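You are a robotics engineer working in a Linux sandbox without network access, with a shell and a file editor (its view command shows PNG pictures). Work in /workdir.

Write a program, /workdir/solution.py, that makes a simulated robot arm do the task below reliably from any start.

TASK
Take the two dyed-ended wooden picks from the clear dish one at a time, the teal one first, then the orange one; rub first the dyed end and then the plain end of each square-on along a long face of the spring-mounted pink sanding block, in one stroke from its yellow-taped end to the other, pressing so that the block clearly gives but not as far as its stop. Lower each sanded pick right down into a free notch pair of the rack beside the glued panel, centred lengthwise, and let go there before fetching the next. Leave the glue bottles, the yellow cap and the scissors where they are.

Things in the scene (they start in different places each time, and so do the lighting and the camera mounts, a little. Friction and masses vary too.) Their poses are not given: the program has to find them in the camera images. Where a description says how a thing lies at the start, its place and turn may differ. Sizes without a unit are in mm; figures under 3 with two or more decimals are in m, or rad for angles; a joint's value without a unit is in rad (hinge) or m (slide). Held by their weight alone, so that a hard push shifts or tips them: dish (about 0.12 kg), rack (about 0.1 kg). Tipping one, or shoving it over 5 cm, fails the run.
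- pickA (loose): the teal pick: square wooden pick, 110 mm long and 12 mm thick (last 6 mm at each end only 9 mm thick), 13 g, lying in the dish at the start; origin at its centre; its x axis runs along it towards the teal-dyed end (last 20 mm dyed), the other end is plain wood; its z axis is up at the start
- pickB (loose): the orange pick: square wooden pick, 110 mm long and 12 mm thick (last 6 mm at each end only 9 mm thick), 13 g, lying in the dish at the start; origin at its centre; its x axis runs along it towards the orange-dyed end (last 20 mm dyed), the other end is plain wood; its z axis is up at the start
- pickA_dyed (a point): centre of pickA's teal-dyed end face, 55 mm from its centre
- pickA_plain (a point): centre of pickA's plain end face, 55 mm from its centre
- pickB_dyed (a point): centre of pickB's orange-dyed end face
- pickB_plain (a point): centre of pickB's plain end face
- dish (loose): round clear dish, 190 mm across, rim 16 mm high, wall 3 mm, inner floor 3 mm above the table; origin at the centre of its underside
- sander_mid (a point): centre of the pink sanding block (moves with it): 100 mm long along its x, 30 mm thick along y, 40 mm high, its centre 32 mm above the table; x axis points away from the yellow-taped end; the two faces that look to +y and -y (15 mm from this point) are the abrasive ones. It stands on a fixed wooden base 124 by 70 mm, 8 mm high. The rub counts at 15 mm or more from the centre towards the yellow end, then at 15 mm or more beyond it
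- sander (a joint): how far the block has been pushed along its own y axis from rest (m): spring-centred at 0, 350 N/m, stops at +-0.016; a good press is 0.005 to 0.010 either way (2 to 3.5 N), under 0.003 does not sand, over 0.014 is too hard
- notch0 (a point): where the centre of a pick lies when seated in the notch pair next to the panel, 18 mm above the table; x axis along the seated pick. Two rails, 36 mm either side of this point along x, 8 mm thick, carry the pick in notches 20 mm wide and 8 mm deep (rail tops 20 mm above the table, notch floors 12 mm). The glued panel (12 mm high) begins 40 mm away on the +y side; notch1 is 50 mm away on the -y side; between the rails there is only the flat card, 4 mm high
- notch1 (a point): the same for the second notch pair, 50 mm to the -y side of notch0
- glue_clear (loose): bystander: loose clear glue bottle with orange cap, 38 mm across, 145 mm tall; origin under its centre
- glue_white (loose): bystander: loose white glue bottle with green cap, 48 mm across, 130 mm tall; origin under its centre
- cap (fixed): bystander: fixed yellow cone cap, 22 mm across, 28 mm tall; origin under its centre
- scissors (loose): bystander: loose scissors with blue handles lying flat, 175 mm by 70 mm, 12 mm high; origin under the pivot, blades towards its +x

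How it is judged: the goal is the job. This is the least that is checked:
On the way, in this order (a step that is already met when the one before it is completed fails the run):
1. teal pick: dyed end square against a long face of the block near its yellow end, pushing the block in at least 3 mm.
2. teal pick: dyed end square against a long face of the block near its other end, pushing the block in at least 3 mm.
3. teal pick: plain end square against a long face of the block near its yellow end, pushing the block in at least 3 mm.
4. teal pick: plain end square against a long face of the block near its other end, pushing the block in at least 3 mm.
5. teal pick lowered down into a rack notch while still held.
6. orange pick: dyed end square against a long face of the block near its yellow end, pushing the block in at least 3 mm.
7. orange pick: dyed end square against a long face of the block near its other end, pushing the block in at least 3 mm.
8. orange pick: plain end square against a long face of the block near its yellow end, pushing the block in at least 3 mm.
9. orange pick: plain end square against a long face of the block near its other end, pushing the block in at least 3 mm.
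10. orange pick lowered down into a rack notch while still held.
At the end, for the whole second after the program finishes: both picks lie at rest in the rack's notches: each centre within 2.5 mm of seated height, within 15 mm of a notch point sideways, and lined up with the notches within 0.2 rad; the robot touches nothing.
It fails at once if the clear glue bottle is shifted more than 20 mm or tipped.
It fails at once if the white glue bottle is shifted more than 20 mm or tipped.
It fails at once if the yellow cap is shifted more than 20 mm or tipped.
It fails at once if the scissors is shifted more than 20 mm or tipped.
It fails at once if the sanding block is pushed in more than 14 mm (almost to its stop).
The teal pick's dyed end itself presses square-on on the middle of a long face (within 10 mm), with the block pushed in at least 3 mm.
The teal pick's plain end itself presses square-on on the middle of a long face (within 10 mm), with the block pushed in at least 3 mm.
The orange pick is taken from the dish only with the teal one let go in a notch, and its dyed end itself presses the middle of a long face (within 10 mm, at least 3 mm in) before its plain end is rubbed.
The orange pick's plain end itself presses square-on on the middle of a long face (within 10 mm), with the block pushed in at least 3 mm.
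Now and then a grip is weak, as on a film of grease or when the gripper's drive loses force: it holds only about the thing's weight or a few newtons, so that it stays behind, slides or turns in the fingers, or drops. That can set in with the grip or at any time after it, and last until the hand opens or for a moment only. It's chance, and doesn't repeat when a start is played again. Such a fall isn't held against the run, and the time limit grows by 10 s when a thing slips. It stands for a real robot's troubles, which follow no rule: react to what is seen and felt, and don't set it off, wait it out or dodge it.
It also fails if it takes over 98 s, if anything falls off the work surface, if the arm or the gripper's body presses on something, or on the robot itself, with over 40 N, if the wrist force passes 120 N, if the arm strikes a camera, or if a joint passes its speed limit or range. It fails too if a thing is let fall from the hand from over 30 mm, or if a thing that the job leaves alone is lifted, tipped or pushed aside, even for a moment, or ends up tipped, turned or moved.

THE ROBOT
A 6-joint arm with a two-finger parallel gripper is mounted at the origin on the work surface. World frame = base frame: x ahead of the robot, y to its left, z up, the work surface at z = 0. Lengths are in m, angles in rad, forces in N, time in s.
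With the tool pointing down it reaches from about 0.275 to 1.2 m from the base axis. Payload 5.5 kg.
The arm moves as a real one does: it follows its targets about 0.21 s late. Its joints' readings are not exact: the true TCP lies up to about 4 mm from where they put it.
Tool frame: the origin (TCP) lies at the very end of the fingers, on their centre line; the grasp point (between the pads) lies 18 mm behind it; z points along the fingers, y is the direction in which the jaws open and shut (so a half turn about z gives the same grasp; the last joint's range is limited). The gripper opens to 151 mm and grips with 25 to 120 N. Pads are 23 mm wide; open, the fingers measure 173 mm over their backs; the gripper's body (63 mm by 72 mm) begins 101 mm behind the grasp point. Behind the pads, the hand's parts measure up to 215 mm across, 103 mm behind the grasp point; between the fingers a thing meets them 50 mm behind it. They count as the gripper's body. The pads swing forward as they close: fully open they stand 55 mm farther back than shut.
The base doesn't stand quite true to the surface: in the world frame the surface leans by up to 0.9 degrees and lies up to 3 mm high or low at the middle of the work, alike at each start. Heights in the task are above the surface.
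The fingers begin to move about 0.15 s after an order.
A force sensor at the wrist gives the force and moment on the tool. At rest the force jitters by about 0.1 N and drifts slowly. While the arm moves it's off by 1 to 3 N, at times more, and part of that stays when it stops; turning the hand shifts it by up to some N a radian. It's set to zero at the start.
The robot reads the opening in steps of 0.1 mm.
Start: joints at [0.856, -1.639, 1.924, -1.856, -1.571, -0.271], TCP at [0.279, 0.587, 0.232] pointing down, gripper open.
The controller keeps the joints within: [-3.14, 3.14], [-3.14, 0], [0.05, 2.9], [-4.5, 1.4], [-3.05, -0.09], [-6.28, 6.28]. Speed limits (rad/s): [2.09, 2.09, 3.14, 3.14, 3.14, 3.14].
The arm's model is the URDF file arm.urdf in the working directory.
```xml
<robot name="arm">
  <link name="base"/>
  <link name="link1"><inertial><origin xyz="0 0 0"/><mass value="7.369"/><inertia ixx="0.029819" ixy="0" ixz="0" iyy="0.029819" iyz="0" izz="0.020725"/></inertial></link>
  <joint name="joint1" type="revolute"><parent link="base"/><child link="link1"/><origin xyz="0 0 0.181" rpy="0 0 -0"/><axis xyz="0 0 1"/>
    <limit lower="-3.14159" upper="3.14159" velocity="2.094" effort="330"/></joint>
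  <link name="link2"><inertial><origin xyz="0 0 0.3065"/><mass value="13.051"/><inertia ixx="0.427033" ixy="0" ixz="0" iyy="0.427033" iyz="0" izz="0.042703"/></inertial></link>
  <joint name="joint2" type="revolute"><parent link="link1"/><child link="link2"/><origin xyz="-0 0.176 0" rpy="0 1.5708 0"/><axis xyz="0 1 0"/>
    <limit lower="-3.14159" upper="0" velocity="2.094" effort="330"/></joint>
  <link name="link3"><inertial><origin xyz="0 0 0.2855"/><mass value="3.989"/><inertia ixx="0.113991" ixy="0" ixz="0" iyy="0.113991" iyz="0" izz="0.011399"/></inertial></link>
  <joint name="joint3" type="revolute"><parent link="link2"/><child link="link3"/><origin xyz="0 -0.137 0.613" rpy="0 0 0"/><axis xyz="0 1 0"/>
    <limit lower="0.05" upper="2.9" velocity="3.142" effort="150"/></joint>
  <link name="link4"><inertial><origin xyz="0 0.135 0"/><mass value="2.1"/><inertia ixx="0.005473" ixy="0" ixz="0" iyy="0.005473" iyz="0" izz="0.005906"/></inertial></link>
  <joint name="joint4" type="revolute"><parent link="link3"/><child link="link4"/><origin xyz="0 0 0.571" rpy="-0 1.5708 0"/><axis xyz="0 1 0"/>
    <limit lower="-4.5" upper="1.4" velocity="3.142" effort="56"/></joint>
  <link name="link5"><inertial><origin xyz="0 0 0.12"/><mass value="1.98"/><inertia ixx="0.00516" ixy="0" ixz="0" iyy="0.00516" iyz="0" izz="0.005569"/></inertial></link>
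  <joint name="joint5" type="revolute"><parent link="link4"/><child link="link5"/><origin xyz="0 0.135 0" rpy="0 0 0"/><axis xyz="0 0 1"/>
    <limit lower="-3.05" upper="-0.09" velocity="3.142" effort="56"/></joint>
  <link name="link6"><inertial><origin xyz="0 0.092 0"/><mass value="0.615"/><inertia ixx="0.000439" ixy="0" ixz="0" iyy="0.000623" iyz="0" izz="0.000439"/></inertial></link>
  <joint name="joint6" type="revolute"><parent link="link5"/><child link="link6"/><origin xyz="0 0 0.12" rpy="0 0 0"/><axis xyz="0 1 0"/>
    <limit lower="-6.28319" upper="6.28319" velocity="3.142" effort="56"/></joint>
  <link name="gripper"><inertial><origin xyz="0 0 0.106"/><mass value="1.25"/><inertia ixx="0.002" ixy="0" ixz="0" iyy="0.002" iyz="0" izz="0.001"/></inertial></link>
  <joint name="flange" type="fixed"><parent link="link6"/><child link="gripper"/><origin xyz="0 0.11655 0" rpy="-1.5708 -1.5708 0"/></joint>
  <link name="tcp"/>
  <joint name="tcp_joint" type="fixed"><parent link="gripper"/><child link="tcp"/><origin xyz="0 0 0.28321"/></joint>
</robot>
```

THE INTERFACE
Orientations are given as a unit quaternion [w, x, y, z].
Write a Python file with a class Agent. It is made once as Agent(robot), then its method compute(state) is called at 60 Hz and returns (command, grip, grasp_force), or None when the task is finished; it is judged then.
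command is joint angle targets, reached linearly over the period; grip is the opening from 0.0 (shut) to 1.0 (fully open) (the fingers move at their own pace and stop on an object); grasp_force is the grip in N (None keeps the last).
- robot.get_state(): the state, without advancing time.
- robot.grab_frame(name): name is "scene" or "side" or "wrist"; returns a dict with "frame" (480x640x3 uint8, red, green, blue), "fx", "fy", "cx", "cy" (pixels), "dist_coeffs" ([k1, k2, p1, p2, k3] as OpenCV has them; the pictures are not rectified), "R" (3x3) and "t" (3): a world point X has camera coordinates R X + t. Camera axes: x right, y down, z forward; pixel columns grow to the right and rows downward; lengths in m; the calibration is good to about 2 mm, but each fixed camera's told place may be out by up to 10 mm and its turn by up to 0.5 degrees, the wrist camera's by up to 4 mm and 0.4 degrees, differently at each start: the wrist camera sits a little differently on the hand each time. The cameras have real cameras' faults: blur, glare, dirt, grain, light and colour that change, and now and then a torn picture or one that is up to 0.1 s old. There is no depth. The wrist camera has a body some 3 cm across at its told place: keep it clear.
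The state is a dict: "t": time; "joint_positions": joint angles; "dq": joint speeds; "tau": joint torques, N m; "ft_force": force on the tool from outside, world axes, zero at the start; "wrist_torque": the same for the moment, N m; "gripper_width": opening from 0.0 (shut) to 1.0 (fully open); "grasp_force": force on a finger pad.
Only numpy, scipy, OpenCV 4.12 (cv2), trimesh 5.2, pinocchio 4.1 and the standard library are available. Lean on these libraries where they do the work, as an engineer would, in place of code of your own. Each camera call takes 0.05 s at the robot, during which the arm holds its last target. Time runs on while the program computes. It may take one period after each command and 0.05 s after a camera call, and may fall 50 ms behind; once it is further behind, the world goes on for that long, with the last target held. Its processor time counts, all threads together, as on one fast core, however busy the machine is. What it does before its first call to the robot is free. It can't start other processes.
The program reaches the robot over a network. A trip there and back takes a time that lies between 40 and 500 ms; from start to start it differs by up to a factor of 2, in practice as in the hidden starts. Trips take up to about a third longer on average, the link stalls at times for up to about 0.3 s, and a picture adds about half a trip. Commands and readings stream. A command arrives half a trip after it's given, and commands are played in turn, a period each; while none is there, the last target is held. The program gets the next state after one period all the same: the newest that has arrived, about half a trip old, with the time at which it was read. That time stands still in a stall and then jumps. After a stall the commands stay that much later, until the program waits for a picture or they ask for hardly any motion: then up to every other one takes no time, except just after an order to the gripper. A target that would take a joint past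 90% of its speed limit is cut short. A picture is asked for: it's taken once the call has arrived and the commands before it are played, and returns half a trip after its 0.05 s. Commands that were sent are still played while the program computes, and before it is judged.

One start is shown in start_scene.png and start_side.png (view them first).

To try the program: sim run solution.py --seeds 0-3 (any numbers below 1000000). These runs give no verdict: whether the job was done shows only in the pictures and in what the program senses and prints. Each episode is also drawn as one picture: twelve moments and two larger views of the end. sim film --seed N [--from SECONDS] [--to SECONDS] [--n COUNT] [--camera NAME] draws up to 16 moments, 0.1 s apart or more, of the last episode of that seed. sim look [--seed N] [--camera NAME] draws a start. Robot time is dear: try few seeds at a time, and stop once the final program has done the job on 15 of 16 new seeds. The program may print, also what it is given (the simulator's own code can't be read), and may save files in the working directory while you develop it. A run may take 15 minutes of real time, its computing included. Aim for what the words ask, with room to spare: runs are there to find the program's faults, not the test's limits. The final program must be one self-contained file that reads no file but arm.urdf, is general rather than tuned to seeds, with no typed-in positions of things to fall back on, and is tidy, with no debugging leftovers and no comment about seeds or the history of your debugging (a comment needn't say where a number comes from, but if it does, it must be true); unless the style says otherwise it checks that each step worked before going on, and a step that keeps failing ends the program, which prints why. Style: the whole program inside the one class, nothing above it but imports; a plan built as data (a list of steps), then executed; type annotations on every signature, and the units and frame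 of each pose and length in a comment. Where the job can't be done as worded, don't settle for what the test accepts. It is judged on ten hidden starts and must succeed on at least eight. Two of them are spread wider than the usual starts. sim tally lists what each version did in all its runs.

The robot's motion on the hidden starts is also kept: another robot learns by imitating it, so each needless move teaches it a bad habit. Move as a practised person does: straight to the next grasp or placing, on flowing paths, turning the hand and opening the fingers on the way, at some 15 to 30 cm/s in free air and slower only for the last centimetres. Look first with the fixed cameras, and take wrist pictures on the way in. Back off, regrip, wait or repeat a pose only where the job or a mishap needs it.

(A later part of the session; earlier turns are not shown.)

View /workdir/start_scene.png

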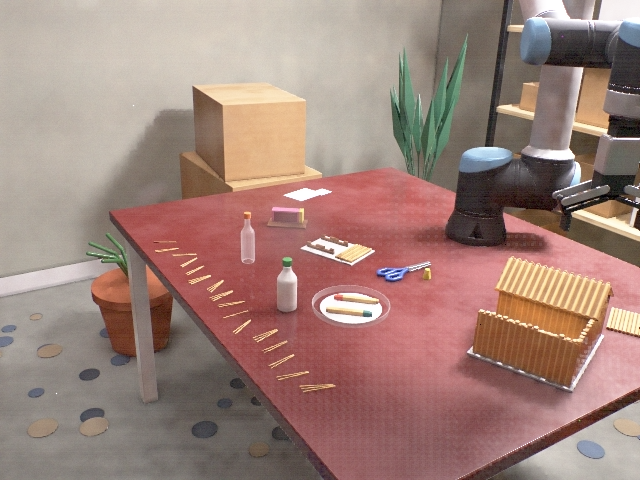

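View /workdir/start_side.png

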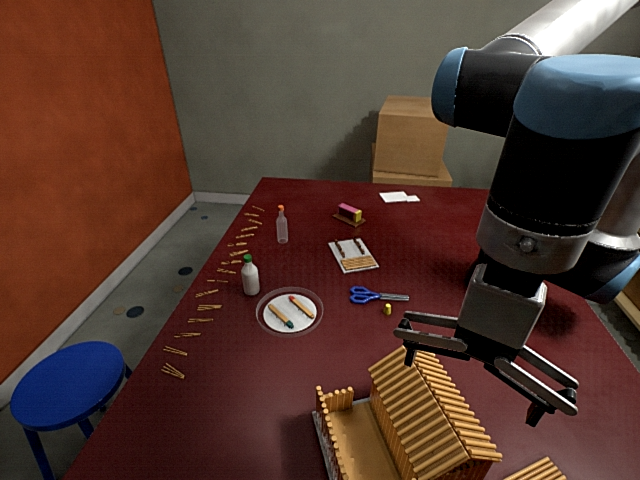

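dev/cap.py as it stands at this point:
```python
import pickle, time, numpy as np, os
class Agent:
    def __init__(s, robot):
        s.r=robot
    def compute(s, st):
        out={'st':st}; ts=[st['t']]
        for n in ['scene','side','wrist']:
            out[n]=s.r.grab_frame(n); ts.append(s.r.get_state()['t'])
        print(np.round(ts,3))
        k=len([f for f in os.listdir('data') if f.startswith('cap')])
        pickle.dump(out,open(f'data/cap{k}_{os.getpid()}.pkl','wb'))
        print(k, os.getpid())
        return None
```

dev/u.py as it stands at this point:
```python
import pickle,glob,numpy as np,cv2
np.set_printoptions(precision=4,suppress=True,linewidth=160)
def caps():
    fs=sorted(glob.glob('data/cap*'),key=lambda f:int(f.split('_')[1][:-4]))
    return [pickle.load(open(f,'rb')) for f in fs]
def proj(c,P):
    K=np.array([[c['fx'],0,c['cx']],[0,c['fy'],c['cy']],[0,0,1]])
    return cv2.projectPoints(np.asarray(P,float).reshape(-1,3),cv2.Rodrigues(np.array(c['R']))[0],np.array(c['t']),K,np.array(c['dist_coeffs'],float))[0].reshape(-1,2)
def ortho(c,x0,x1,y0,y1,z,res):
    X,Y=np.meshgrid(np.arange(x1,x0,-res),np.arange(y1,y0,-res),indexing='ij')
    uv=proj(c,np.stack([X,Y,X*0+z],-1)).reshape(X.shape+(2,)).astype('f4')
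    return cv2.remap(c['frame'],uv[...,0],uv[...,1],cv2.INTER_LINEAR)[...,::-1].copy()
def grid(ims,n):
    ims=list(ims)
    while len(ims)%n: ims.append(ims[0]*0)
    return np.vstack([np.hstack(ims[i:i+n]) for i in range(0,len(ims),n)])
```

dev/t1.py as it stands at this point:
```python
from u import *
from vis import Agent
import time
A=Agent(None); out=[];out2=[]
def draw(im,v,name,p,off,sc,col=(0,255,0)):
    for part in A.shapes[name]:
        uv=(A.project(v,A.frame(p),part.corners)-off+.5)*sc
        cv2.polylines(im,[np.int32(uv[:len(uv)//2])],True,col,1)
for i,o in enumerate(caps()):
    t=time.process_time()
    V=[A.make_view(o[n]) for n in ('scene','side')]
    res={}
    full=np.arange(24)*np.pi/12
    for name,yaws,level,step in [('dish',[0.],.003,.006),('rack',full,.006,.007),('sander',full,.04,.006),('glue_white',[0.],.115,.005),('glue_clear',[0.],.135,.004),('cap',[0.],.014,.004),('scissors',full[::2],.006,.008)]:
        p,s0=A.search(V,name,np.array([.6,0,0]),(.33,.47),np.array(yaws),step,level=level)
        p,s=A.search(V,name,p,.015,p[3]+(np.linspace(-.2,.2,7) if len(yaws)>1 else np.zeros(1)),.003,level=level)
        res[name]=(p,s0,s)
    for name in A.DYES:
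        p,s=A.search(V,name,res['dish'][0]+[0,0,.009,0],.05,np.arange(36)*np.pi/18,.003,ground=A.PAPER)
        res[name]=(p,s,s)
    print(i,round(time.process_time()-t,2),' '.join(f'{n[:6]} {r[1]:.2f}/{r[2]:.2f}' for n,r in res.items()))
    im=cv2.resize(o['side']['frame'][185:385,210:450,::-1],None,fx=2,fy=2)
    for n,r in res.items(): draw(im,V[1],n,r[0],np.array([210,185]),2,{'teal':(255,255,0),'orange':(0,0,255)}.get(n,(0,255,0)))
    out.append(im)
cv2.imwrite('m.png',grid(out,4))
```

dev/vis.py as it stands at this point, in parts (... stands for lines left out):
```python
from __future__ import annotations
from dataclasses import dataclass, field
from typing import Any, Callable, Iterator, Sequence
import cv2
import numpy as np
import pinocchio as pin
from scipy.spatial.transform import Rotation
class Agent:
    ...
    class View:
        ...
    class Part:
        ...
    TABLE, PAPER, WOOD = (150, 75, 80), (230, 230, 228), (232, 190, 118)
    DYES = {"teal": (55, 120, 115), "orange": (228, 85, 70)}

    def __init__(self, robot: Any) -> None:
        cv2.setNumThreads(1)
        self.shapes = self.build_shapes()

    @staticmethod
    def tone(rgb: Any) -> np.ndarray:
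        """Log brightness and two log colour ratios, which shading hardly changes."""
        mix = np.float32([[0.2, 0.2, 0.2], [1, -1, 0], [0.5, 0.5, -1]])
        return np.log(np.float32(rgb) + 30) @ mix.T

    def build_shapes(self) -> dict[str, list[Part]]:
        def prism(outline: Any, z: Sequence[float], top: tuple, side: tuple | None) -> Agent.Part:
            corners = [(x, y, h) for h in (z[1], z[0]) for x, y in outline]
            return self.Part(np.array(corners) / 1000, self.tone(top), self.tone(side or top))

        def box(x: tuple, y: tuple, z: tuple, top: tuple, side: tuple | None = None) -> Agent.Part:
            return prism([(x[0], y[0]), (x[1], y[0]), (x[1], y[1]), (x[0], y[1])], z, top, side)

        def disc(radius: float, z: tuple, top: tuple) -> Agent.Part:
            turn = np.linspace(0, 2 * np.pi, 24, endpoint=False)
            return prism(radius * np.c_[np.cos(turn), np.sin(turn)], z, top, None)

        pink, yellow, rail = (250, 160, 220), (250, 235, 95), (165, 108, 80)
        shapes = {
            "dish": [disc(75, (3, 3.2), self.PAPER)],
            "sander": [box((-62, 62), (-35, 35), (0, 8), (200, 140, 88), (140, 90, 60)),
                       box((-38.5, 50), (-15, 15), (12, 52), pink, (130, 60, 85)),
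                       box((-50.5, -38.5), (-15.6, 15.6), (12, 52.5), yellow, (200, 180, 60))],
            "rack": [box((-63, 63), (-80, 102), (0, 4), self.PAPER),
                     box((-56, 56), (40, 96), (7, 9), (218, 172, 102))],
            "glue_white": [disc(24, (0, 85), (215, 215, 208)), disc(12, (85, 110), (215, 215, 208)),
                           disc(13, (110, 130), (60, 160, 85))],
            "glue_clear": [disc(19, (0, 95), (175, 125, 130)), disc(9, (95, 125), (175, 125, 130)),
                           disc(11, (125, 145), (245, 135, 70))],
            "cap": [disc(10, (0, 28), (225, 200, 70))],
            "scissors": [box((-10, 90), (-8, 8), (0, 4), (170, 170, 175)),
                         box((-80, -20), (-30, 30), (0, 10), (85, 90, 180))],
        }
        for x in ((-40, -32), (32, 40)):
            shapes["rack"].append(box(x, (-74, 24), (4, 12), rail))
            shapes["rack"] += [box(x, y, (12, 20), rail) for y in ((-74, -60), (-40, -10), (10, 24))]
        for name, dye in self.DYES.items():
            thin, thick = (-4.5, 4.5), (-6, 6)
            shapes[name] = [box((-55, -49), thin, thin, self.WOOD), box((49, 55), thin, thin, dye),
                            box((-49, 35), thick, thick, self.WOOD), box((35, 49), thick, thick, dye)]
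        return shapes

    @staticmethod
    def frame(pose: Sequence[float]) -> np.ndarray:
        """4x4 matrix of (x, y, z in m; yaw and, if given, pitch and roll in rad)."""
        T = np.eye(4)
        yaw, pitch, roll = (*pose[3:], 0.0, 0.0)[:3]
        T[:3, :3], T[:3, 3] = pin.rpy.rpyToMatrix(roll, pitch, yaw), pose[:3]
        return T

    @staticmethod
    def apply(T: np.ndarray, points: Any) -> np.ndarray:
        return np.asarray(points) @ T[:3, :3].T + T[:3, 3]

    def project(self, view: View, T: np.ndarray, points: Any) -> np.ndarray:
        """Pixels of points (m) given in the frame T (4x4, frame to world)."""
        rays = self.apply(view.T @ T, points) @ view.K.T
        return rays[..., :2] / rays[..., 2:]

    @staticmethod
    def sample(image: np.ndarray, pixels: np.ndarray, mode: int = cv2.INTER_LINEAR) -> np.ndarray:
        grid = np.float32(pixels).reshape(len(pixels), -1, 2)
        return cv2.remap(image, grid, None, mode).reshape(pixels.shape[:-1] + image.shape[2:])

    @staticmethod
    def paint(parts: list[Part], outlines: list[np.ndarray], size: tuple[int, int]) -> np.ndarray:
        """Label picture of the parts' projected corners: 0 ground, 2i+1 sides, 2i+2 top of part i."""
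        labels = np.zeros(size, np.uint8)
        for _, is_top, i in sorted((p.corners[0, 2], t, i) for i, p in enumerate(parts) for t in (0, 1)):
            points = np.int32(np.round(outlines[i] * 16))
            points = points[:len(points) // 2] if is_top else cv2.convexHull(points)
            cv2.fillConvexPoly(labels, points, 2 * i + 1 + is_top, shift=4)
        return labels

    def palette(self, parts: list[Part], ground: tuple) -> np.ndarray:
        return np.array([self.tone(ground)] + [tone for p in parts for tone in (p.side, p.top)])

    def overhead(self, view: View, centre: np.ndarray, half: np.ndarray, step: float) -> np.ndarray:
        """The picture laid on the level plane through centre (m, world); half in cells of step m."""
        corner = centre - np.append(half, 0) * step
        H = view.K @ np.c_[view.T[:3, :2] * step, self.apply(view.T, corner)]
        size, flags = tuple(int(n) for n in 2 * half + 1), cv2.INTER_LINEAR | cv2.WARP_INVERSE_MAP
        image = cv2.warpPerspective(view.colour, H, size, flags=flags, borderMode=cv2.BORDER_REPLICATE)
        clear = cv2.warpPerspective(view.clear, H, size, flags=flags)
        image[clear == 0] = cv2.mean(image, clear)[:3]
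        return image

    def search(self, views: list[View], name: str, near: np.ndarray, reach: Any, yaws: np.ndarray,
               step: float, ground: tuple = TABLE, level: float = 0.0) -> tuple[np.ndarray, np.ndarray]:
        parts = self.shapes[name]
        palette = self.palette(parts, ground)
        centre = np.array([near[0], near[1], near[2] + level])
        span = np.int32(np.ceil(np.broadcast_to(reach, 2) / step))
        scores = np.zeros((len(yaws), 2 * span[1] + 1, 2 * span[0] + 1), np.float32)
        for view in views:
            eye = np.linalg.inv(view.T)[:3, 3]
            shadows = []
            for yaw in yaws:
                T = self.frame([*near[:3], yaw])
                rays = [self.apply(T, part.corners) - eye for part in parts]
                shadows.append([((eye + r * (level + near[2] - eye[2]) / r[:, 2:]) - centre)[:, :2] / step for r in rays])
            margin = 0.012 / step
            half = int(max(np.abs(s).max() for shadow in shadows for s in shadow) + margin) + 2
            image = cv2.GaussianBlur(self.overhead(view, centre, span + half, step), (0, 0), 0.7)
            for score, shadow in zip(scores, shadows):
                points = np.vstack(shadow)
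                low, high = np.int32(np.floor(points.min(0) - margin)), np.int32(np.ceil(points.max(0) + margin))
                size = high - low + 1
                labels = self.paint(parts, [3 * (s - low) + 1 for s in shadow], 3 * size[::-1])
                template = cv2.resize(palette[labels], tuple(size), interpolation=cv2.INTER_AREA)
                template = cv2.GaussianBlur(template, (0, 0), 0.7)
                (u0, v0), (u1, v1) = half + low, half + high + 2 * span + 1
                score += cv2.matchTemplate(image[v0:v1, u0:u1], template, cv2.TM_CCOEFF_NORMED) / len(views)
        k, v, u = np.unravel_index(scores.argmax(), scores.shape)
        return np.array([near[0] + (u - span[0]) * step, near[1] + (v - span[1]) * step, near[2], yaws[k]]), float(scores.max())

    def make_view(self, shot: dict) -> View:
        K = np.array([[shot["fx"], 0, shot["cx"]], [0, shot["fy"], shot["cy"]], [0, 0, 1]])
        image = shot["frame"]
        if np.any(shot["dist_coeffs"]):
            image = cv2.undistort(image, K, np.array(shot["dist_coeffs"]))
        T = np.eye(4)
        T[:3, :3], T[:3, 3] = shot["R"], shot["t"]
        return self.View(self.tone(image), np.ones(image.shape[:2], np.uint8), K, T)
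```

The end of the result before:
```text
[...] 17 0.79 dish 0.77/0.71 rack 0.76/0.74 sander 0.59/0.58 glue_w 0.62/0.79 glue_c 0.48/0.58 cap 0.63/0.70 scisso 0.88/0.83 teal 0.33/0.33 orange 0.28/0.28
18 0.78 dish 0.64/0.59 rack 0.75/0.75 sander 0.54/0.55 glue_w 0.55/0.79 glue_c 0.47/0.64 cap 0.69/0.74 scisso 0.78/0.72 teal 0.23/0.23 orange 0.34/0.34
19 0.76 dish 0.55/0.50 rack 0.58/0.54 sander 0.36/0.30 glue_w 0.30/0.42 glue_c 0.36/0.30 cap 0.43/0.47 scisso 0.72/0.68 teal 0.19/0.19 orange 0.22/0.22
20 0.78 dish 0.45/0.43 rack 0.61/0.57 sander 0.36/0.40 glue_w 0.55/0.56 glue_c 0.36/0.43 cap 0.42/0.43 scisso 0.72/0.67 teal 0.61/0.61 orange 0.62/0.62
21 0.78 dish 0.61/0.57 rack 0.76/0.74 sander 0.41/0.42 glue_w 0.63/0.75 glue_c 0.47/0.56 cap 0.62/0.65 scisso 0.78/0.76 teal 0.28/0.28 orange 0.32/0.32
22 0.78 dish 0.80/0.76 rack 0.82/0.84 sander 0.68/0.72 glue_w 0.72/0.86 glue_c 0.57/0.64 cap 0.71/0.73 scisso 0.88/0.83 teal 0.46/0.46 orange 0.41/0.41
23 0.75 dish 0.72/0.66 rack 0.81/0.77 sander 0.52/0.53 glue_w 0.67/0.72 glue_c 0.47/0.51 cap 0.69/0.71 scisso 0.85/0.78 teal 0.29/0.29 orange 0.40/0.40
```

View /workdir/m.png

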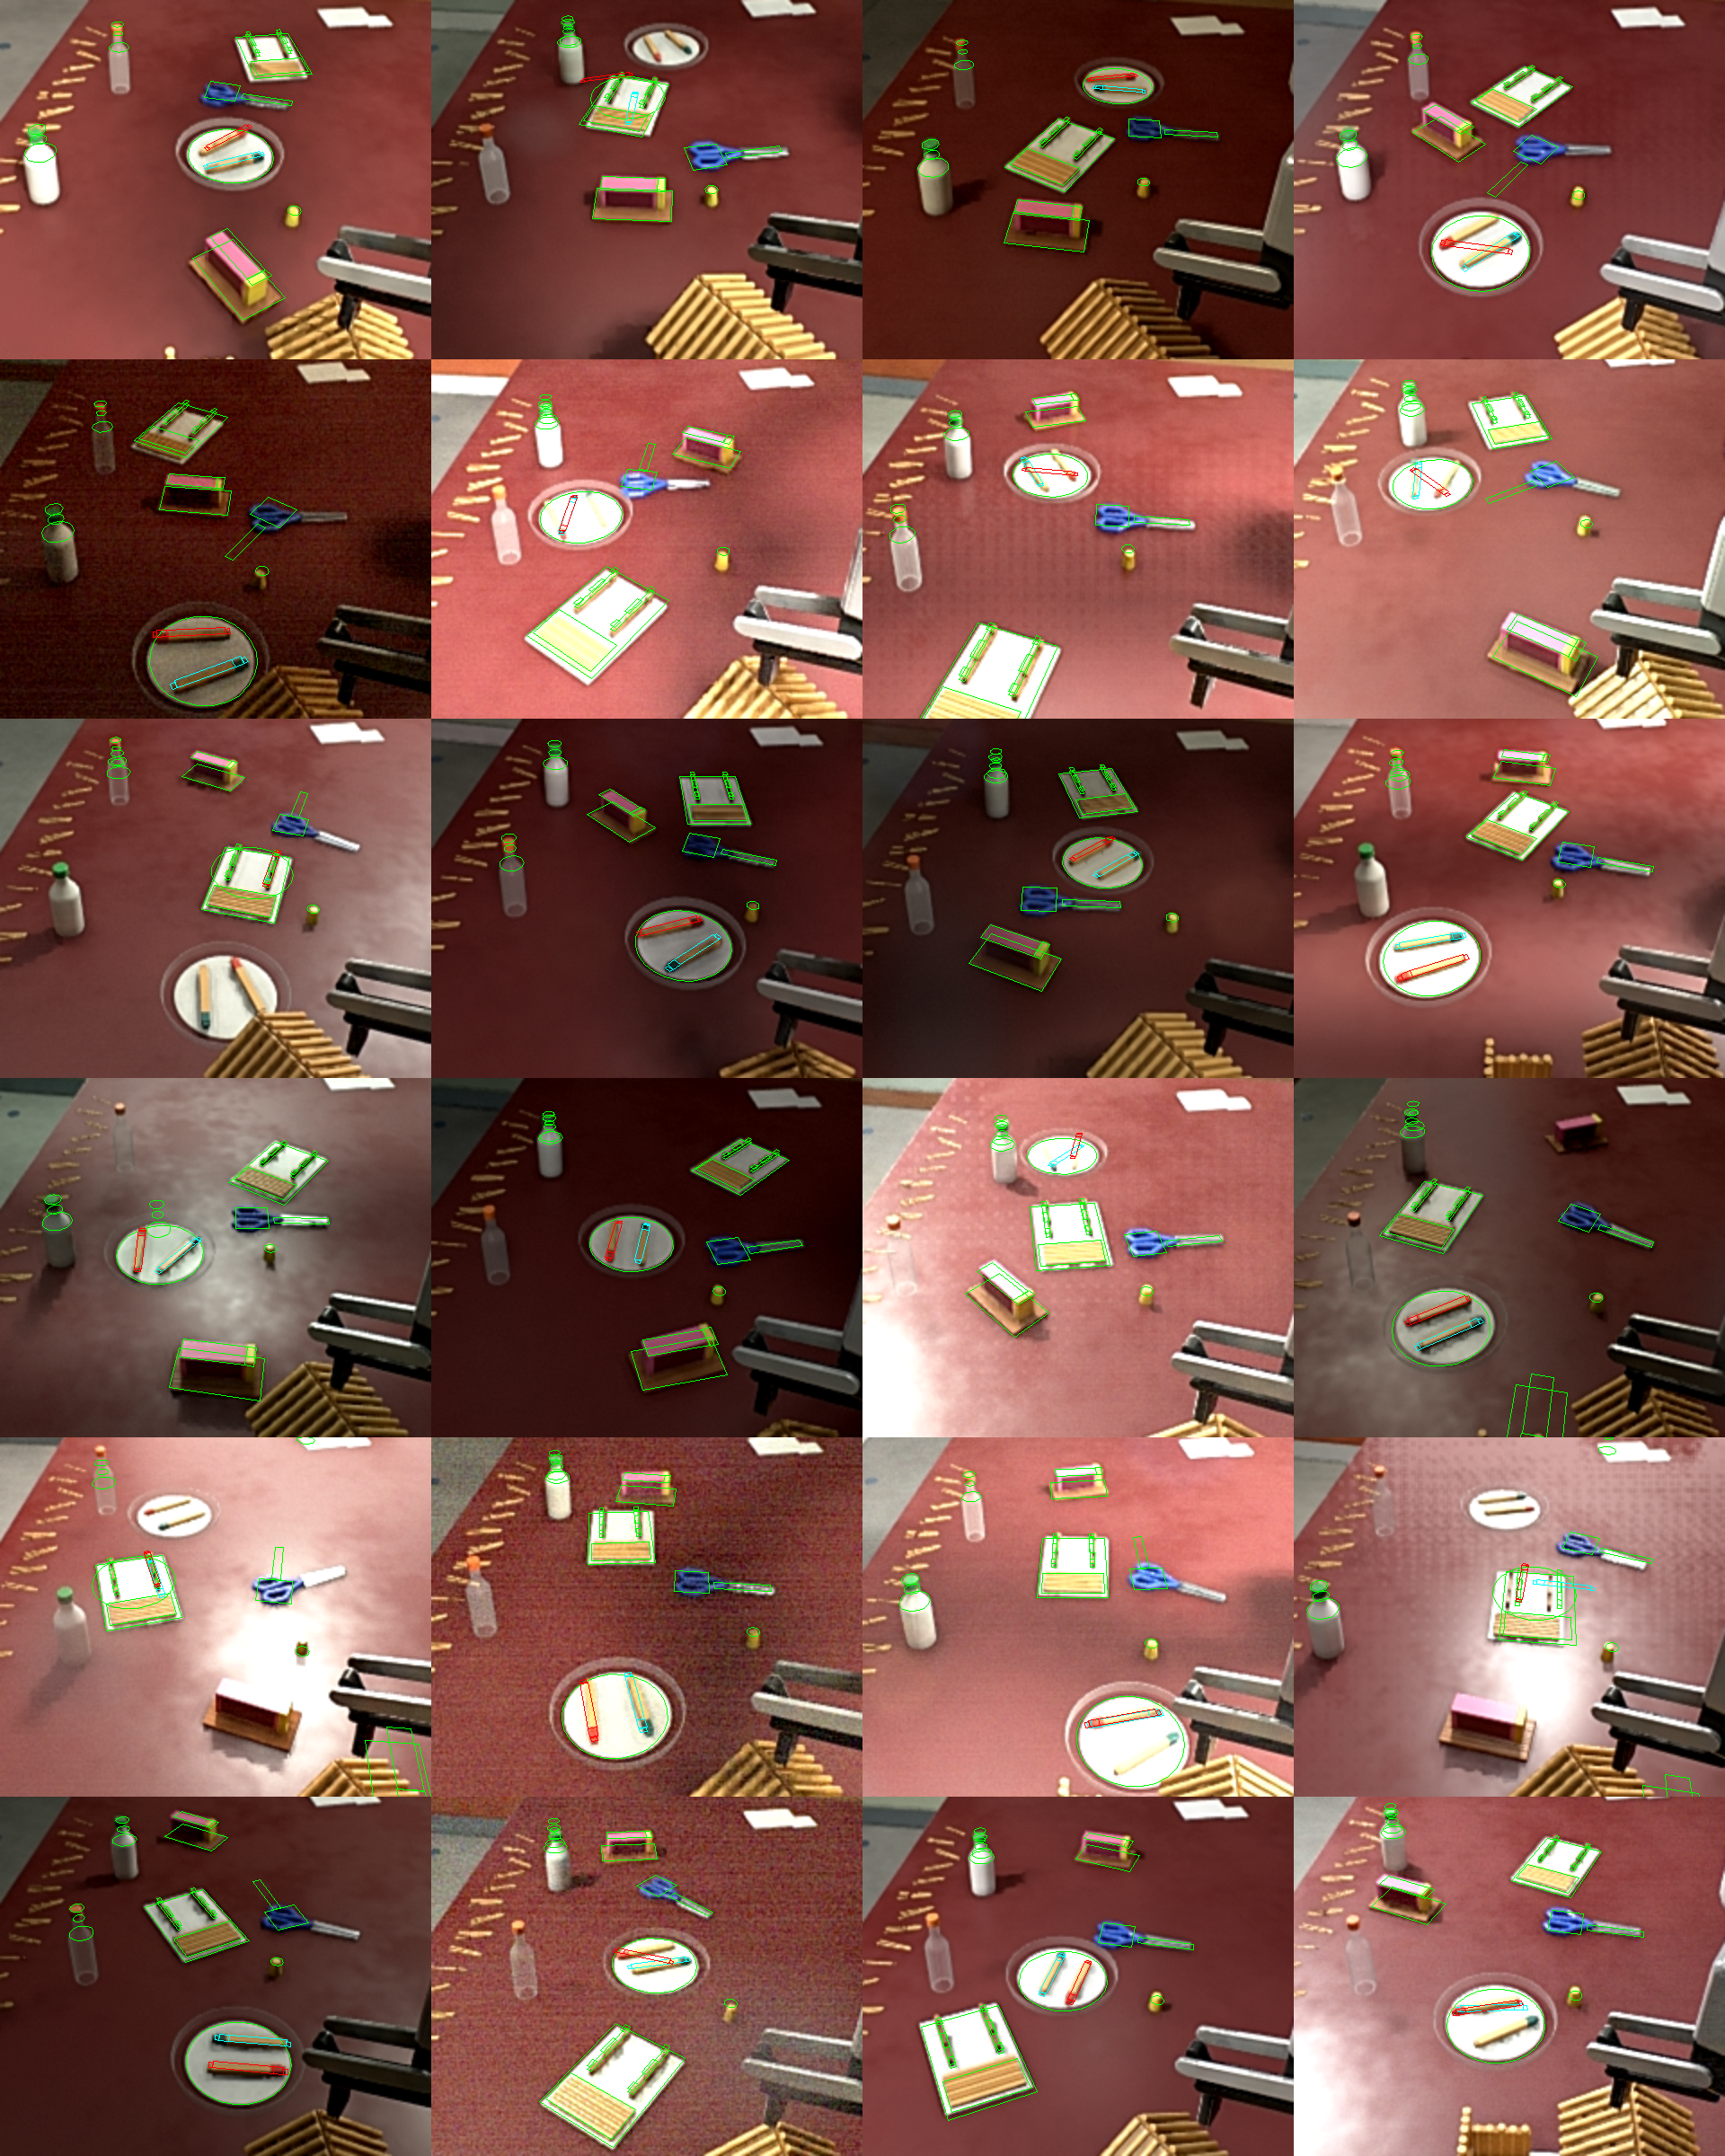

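```bash
cd /workdir; sim run dev/cap.py --seeds 24-47 >/dev/null; python - <<'E'
s=open('dev/vis.py').read()
a=s.index('    def overhead'); b=s.index('    def make_view')
s=s[:a]+'''    @staticmethod
    def detail(image: np.ndarray, clear: np.ndarray, width: float) -> np.ndarray:
        """The image without its grain and without what varies slowly (over width cells), as glare does."""
        weight = np.float32(clear)[..., None]
        blur = cv2.GaussianBlur(np.dstack([image * weight, weight]), (0, 0), width)
        return cv2.GaussianBlur((image - blur[..., :3] / (blur[..., 3:] + 1e-3)) * weight, (0, 0), 0.7)

    def match(self, view: View, name: str, near: np.ndarray, reach: Any, yaws: np.ndarray, step: float,
              ground: tuple = TABLE) -> np.ndarray:
        """Correlation [yaw, y, x] with the thing, on a grid of step within reach of near (all m, world)."""
        parts, span = self.shapes[name], np.int32(np.ceil(np.broadcast_to(reach, 2) / step))
        centre = near[:3] + (0, 0, np.mean([part.corners[0, 2] for part in parts]))
        eye, shadows = np.linalg.inv(view.T)[:3, 3], []
        for yaw in yaws:
            rays = [self.apply(self.frame([*near[:3], yaw]), part.corners) - eye for part in parts]
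            shadows.append([(eye - centre + r * (centre[2] - eye[2]) / r[:, 2:])[:, :2] / step for r in rays])
        width, rim = self.WIDTH / step, int(round(self.RIM / step))
        half = int(max(np.abs(s).max() for shadow in shadows for s in shadow)) + rim + 3
        corner = centre - np.append(span + half, 0) * step
        H = view.K @ np.c_[view.T[:3, :2] * step, self.apply(view.T, corner)]
        size, flags = (2 * (span + half) + 1).tolist(), cv2.INTER_LINEAR | cv2.WARP_INVERSE_MAP
        image = self.detail(*(cv2.warpPerspective(a, H, size, flags=flags) for a in (view.colour, view.clear)), width)
        energy, palette, scores = (image ** 2).sum(2) + self.EPS, self.palette(parts, ground), []
        palette -= palette[0]
        for shadow in shadows:
            points = np.vstack(shadow)
            low, high = np.int32(np.floor(points.min(0))) - rim - 1, np.int32(np.ceil(points.max(0))) + rim + 1
            size = high - low + 1
            labels = self.paint(parts, [3 * (s - low) + 1 for s in shadow], 3 * size[::-1])
            look = cv2.resize(palette[labels], size.tolist(), interpolation=cv2.INTER_AREA)
            mask = cv2.dilate(np.float32(labels[1::3, 1::3] > 0), np.ones((2 * rim + 1,) * 2))
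            look = look - cv2.GaussianBlur(look, (0, 0), width, borderType=cv2.BORDER_CONSTANT)
            look = cv2.GaussianBlur(look, (0, 0), 0.7) * mask[..., None]
            (u0, v0), (u1, v1) = half + low, half + high + 2 * span + 1
            overlap = cv2.matchTemplate(image[v0:v1, u0:u1], look / np.linalg.norm(look), cv2.TM_CCORR)
            scores.append(overlap / np.sqrt(cv2.matchTemplate(energy[v0:v1, u0:u1], mask, cv2.TM_CCORR)))
        return np.array(scores)
    WIDTH,RIM,EPS=.015,.008,3e-4

    @staticmethod
    def peak(scores: np.ndarray, near: np.ndarray, yaws: np.ndarray, step: float) -> tuple[float, np.ndarray]:
        """Best score of Agent.match and its pose (x, y, z in m, yaw in rad, world)."""
        k, v, u = np.unravel_index(scores.argmax(), scores.shape)
        shift = (np.array([u, v]) - np.array(scores.shape[:0:-1]) // 2) * step
        return float(scores[k, v, u]), np.array([*(near[:2] + shift), near[2], yaws[k]])

    def spot(self, views, name, turns, step, taken):
        near, reach = np.array([.6, 0, 0]), (.33, .48)
        yaws = np.arange(turns) * 2 * np.pi / turns
        slack = np.ones((2 * int(round(.01 / step)) + 1,) * 2)
        scores = sum(np.array([cv2.dilate(s, slack) for s in self.match(v, name, near, reach, yaws, step)]) for v in views)
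        ny, nx = scores.shape[1:]
        grid = near[:2] + np.dstack(np.meshgrid(np.arange(nx) - nx // 2, np.arange(ny) - ny // 2)) * step
        for centre, radius in taken:
            scores[:, np.linalg.norm(grid - centre, axis=2) < radius] = -1
        found = []
        for _ in range(4):
            guess = self.peak(scores, near, yaws, step)[1]
            scores[:, np.linalg.norm(grid - guess[:2], axis=2) < .05] = -1
            fine = guess[3] + (np.linspace(-.2, .2, 7) if turns > 1 else np.zeros(1))
            hits = [self.peak(self.match(v, name, guess, .021, fine, .003), guess, fine, .003) for v in views]
            found.append((sum(h[0] for h in hits) / len(hits), [h[1] for h in hits], [h[0] for h in hits]))
        found.sort(key=lambda f: -f[0])
        return found

'''+s[b:]
s=s.replace('''"dish": [disc(75, (3, 3.2), self.PAPER)],''','''"dish": [disc(75, (3, 3.2), self.PAPER)],''')
open('dev/vis.py','w').write(s)
E
cat > dev/t1.py <<'E'
from u import *
from vis import Agent
import time,sys,dataclasses
A=Agent(None); out=[];M={}
if len(sys.argv)>1: A.WIDTH,A.RIM,A.EPS=map(float,sys.argv[1:4])
def draw(im,v,name,p,off,sc,col=(0,255,0)):
    for part in A.shapes[name]:
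        uv=(A.project(v,A.frame(p),part.corners)-off+.5)*sc
        cv2.polylines(im,[np.int32(uv[:len(uv)//2])],True,col,1)
for i,o in enumerate(caps()):
    t=time.process_time()
    V=[A.make_view(o[n]) for n in ('scene','side')]
    res={};taken=[];txt=''
    for name,turns,step,r in [('rack',24,.008,.07),('dish',1,.006,.08),('sander',24,.007,.045),('glue_white',1,.005,.02),('glue_clear',1,.004,.02),('cap',1,.004,.01),('scissors',18,.008,.02)]:
        f=A.spot(V,name,turns,step,[(c,rr+r) for c,rr in taken])
        w=np.maximum(f[0][2],.01)**2
        res[name]=np.average(f[0][1],0,w); taken.append((res[name][:2],r))
        if name=='dish': D=f[0][1]
        txt+=f' {name[:6]} {f[0][0]:.2f}/{f[1][0]:.2f}'; M.setdefault(name,[]).append(f[0][0]-f[1][0])
    yaws=np.arange(36)*np.pi/18
    for name in A.DYES:
        S=0
        for v,d in zip(V,D):
            m=np.zeros_like(v.clear); cv2.fillConvexPoly(m,np.int32(np.round(A.project(v,A.frame(d),A.shapes['dish'][0].corners[:24]*.93))),1)
            S=S+np.array([cv2.dilate(s,np.ones((3,3))) for s in A.match(dataclasses.replace(v,clear=m),name,d+[0,0,.009,0],.054,yaws,.003,A.PAPER)])/2
        s,res[name]=A.peak(S,res['dish']+[0,0,.009,0],yaws,.003)
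        txt+=f' {name} {s:.2f}'
    print(i,round(time.process_time()-t,2),txt)
    im=cv2.resize(o['side']['frame'][185:385,210:450,::-1],None,fx=1.33,fy=1.33)
    for n,r in res.items(): draw(im,V[1],n,r,np.array([210,185]),1.33,{'teal':(255,255,0),'orange':(0,0,255)}.get(n,(0,255,0)))
    out.append(im)
cv2.imwrite('m.png',grid(out,6))
print({k:np.sort(v)[:4].round(2) for k,v in M.items()})
E
OMP_NUM_THREADS=1 python dev/t1.py
```

View /workdir/m.png

```text
0 1.25  rack 0.79/0.60 dish 0.60/0.21 sander 0.75/0.36 glue_w 0.78/0.50 glue_c 0.74/0.61 cap 0.80/0.58 scisso 0.57/0.45 teal 0.73 orange 0.72
1 1.24  rack 0.76/0.54 dish 0.49/0.23 sander 0.64/0.35 glue_w 0.79/0.51 glue_c 0.61/0.44 cap 0.75/0.65 scisso 0.59/0.44 teal 0.63 orange 0.76
2 1.23  rack 0.77/0.56 dish 0.52/0.23 sander 0.65/0.42 glue_w 0.79/0.59 glue_c 0.74/0.61 cap 0.78/0.62 scisso 0.60/0.48 teal 0.72 orange 0.76
3 1.22  rack 0.76/0.57 dish 0.70/0.21 sander 0.61/0.44 glue_w 0.78/0.51 glue_c 0.77/0.62 cap 0.77/0.65 scisso 0.63/0.48 teal 0.79 orange 0.82
4 1.17  rack 0.76/0.60 dish 0.53/0.25 sander 0.52/0.30 glue_w 0.75/0.47 glue_c 0.58/0.50 cap 0.56/0.55 scisso 0.55/0.42 teal 0.74 orange 0.69
5 1.22  rack 0.81/0.61 dish 0.55/0.27 sander 0.65/0.46 glue_w 0.82/0.69 glue_c 0.54/0.40 cap 0.79/0.71 scisso 0.54/0.44 teal 0.61 orange 0.74
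6 1.24  rack 0.80/0.67 dish 0.53/0.24 sander 0.42/0.41 glue_w 0.78/0.49 glue_c 0.68/0.61 cap 0.74/0.60 scisso 0.54/0.40 teal 0.57 orange 0.75
7 1.24  rack 0.77/0.56 dish 0.58/0.19 sander 0.68/0.44 glue_w 0.78/0.70 glue_c 0.42/0.30 cap 0.75/0.62 scisso 0.57/0.45 teal 0.70 orange 0.84
8 1.35  rack 0.60/0.54 dish 0.36/0.23 sander 0.61/0.42 glue_w 0.42/0.41 glue_c 0.51/0.29 cap 0.60/0.56 scisso 0.37/0.32 teal 0.69 orange 0.62
9 1.29  rack 0.74/0.55 dish 0.58/0.23 sander 0.70/0.38 glue_w 0.79/0.65 glue_c 0.69/0.49 cap 0.81/0.68 scisso 0.61/0.49 teal 0.77 orange 0.81
10 1.32  rack 0.73/0.54 dish 0.65/0.50 sander 0.73/0.47 glue_w 0.78/0.66 glue_c 0.70/0.47 cap 0.78/0.68 scisso 0.60/0.45 teal 0.68 orange 0.81
11 1.23  rack 0.76/0.62 dish 0.57/0.24 sander 0.54/0.39 glue_w 0.73/0.56 glue_c 0.67/0.51 cap 0.61/0.58 scisso 0.49/0.38 teal 0.69 orange 0.82
12 1.22  rack 0.70/0.61 dish 0.48/0.22 sander 0.61/0.37 glue_w 0.62/0.36 glue_c 0.34/0.31 cap 0.60/0.54 scisso 0.44/0.34 teal 0.58 orange 0.69
13 1.21  rack 0.82/0.65 dish 0.60/0.23 sander 0.61/0.33 glue_w 0.82/0.77 glue_c 0.73/0.51 cap 0.84/0.52 scisso 0.61/0.45 teal 0.68 orange 0.80
14 1.2  rack 0.75/0.60 dish 0.51/0.33 sander 0.64/0.40 glue_w 0.68/0.49 glue_c 0.45/0.33 cap 0.73/0.49 scisso 0.55/0.42 teal 0.57 orange 0.70
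15 1.2  rack 0.66/0.53 dish 0.49/0.23 sander 0.41/0.36 glue_w 0.54/0.44 glue_c 0.26/0.22 cap 0.77/0.42 scisso 0.56/0.43 teal 0.65 orange 0.71
16 1.22  rack 0.53/0.46 dish 0.24/0.23 sander 0.37/0.28 glue_w 0.41/0.31 glue_c 0.34/0.33 cap 0.46/0.44 scisso 0.30/0.28 teal 0.35 orange 0.38
17 1.21  rack 0.75/0.56 dish 0.66/0.24 sander 0.51/0.42 glue_w 0.82/0.47 glue_c 0.60/0.47 cap 0.82/0.64 scisso 0.58/0.46 teal 0.78 orange 0.77
18 1.16  rack 0.72/0.56 dish 0.51/0.21 sander 0.49/0.43 glue_w 0.80/0.55 glue_c 0.52/0.34 cap 0.79/0.61 scisso 0.56/0.43 teal 0.65 orange 0.81
19 1.16  rack 0.65/0.60 dish 0.31/0.25 sander 0.53/0.34 glue_w 0.51/0.22 glue_c 0.29/0.18 cap 0.55/0.27 scisso 0.42/0.33 teal 0.46 orange 0.59
20 1.13  rack 0.66/0.56 dish 0.41/0.24 sander 0.52/0.44 glue_w 0.68/0.54 glue_c 0.42/0.30 cap 0.53/0.49 scisso 0.45/0.36 teal 0.59 orange 0.61
21 1.12  rack 0.74/0.58 dish 0.48/0.25 sander 0.44/0.37 glue_w 0.73/0.64 glue_c 0.61/0.44 cap 0.68/0.55 scisso 0.55/0.45 teal 0.60 orange 0.67
22 1.11  rack 0.88/0.64 dish 0.65/0.25 sander 0.65/0.51 glue_w 0.83/0.68 glue_c 0.73/0.53 cap 0.77/0.64 scisso 0.60/0.50 teal 0.79 orange 0.87
23 1.12  rack 0.79/0.60 dish 0.58/0.25 sander 0.64/0.41 glue_w 0.73/0.55 glue_c 0.56/0.43 cap 0.76/0.55 scisso 0.52/0.40 teal 0.65 orange 0.75
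24 1.17  rack 0.69/0.53 dish 0.51/0.24 sander 0.61/0.43 glue_w 0.60/0.49 glue_c 0.63/0.33 cap 0.77/0.56 scisso 0.51/0.39 teal 0.56 orange 0.44
25 1.15  rack 0.77/0.59 dish 0.60/0.24 sander 0.52/0.43 glue_w 0.47/0.43 glue_c 0.59/0.34 cap 0.75/0.59 scisso 0.56/0.43 teal 0.65 orange 0.82
26 1.12  rack 0.61/0.53 dish 0.70/0.21 sander 0.54/0.36 glue_w 0.78/0.36 glue_c 0.59/0.42 cap 0.63/0.61 scisso 0.54/0.40 teal 0.72 orange 0.75
27 1.17  rack 0.82/0.66 dish 0.61/0.24 sander 0.72/0.41 glue_w 0.82/0.77 glue_c 0.69/0.40 cap 0.68/0.65 scisso 0.61/0.48 teal 0.76 orange 0.83
28 1.22  rack 0.69/0.60 dish 0.45/0.25 sander 0.50/0.32 glue_w 0.50/0.40 glue_c 0.57/0.23 cap 0.69/0.46 scisso 0.55/0.42 teal 0.57 orange 0.64
29 1.18  rack 0.73/0.62 dish 0.58/0.25 sander 0.61/0.44 glue_w 0.75/0.50 glue_c 0.80/0.50 cap 0.83/0.57 scisso 0.59/0.46 teal 0.80 orange 0.80
30 1.22  rack 0.72/0.59 dish 0.37/0.24 sander 0.49/0.35 glue_w 0.41/0.31 glue_c 0.36/0.21 cap 0.70/0.44 scisso 0.48/0.39 teal 0.57 orange 0.58
31 1.26  rack 0.75/0.60 dish 0.44/0.24 sander 0.42/0.27 glue_w 0.68/0.53 glue_c 0.66/0.53 cap 0.49/0.44 scisso 0.50/0.37 teal 0.63 orange 0.53
32 1.24  rack 0.76/0.56 dish 0.65/0.25 sander 0.54/0.46 glue_w 0.83/0.68 glue_c 0.58/0.37 cap 0.74/0.50 scisso 0.58/0.45 teal 0.72 orange 0.74
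33 1.24  rack 0.78/0.60 dish 0.47/0.23 sander 0.69/0.48 glue_w 0.77/0.67 glue_c 0.66/0.36 cap 0.80/0.68 scisso 0.59/0.46 teal 0.67 orange 0.67
34 1.24  rack 0.77/0.57 dish 0.63/0.21 sander 0.52/0.39 glue_w 0.40/0.40 glue_c 0.46/0.24 cap 0.77/0.58 scisso 0.52/0.39 teal 0.73 orange 0.78
35 1.28  rack 0.68/0.58 dish 0.54/0.22 sander 0.66/0.42 glue_w 0.74/0.51 glue_c 0.60/0.58 cap 0.67/0.57 scisso 0.52/0.38 teal 0.66 orange 0.67
36 1.25  rack 0.86/0.65 dish 0.49/0.21 sander 0.59/0.44 glue_w 0.76/0.52 glue_c 0.64/0.33 cap 0.80/0.63 scisso 0.60/0.45 teal 0.59 orange 0.76
37 1.22  rack 0.83/0.65 dish 0.67/0.24 sander 0.56/0.54 glue_w 0.80/0.56 glue_c 0.75/0.54 cap 0.79/0.65 scisso 0.49/0.39 teal 0.82 orange 0.77
38 1.21  rack 0.73/0.58 dish 0.53/0.20 sander 0.47/0.44 glue_w 0.62/0.46 glue_c 0.31/0.25 cap 0.78/0.57 scisso 0.45/0.43 teal 0.70 orange 0.69
39 1.23  rack 0.77/0.59 dish 0.45/0.20 sander 0.46/0.45 glue_w 0.52/0.42 glue_c 0.51/0.34 cap 0.73/0.40 scisso 0.54/0.43 teal 0.53 orange 0.79
40 1.27  rack 0.85/0.65 dish 0.47/0.24 sander 0.69/0.39 glue_w 0.82/0.51 glue_c 0.73/0.48 cap 0.83/0.66 scisso 0.61/0.47 teal 0.73 orange 0.66
41 1.23  rack 0.84/0.64 dish 0.55/0.23 sander 0.45/0.41 glue_w 0.77/0.56 glue_c 0.54/0.37 cap 0.79/0.68 scisso 0.56/0.42 teal 0.72 orange 0.77
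42 1.21  rack 0.78/0.64 dish 0.64/0.19 sander 0.44/0.41 glue_w 0.59/0.51 glue_c 0.57/0.39 cap 0.70/0.53 scisso 0.43/0.35 teal 0.79 orange 0.70
43 1.21  rack 0.81/0.63 dish 0.53/0.24 sander 0.52/0.36 glue_w 0.80/0.49 glue_c 0.75/0.56 cap 0.77/0.53 scisso 0.58/0.44 teal 0.73 orange 0.59
44 1.23  rack 0.85/0.63 dish 0.52/0.23 sander 0.53/0.32 glue_w 0.78/0.52 glue_c 0.67/0.43 cap 0.73/0.47 scisso 0.62/0.47 teal 0.62 orange 0.82
45 1.2  rack 0.74/0.59 dish 0.53/0.20 sander 0.57/0.42 glue_w 0.79/0.67 glue_c 0.53/0.41 cap 0.71/0.46 scisso 0.54/0.42 teal 0.68 orange 0.82
46 1.21  rack 0.74/0.58 dish 0.55/0.24 sander 0.61/0.42 glue_w 0.76/0.49 glue_c 0.68/0.52 cap 0.77/0.65 scisso 0.49/0.37 teal 0.79 orange 0.77
47 1.23  rack 0.80/0.56 dish 0.54/0.27 sander 0.53/0.41 glue_w 0.80/0.47 glue_c 0.65/0.45 cap 0.78/0.48 scisso 0.59/0.47 teal 0.63 orange 0.78
{'rack': array([0.05, 0.06, 0.07, 0.07]), 'dish': array([0.01, 0.06, 0.12, 0.13]), 'sander': array([0.01, 0.01, 0.02, 0.03]), 'glue_white': array([0.  , 0.01, 0.04, 0.05]), 'glue_clear': array([0.01, 0.03, 0.04, 0.04]), 'cap': array([0.01, 0.02, 0.02, 0.03]), 'scissors': array([0.02, 0.02, 0.05, 0.08])}
```

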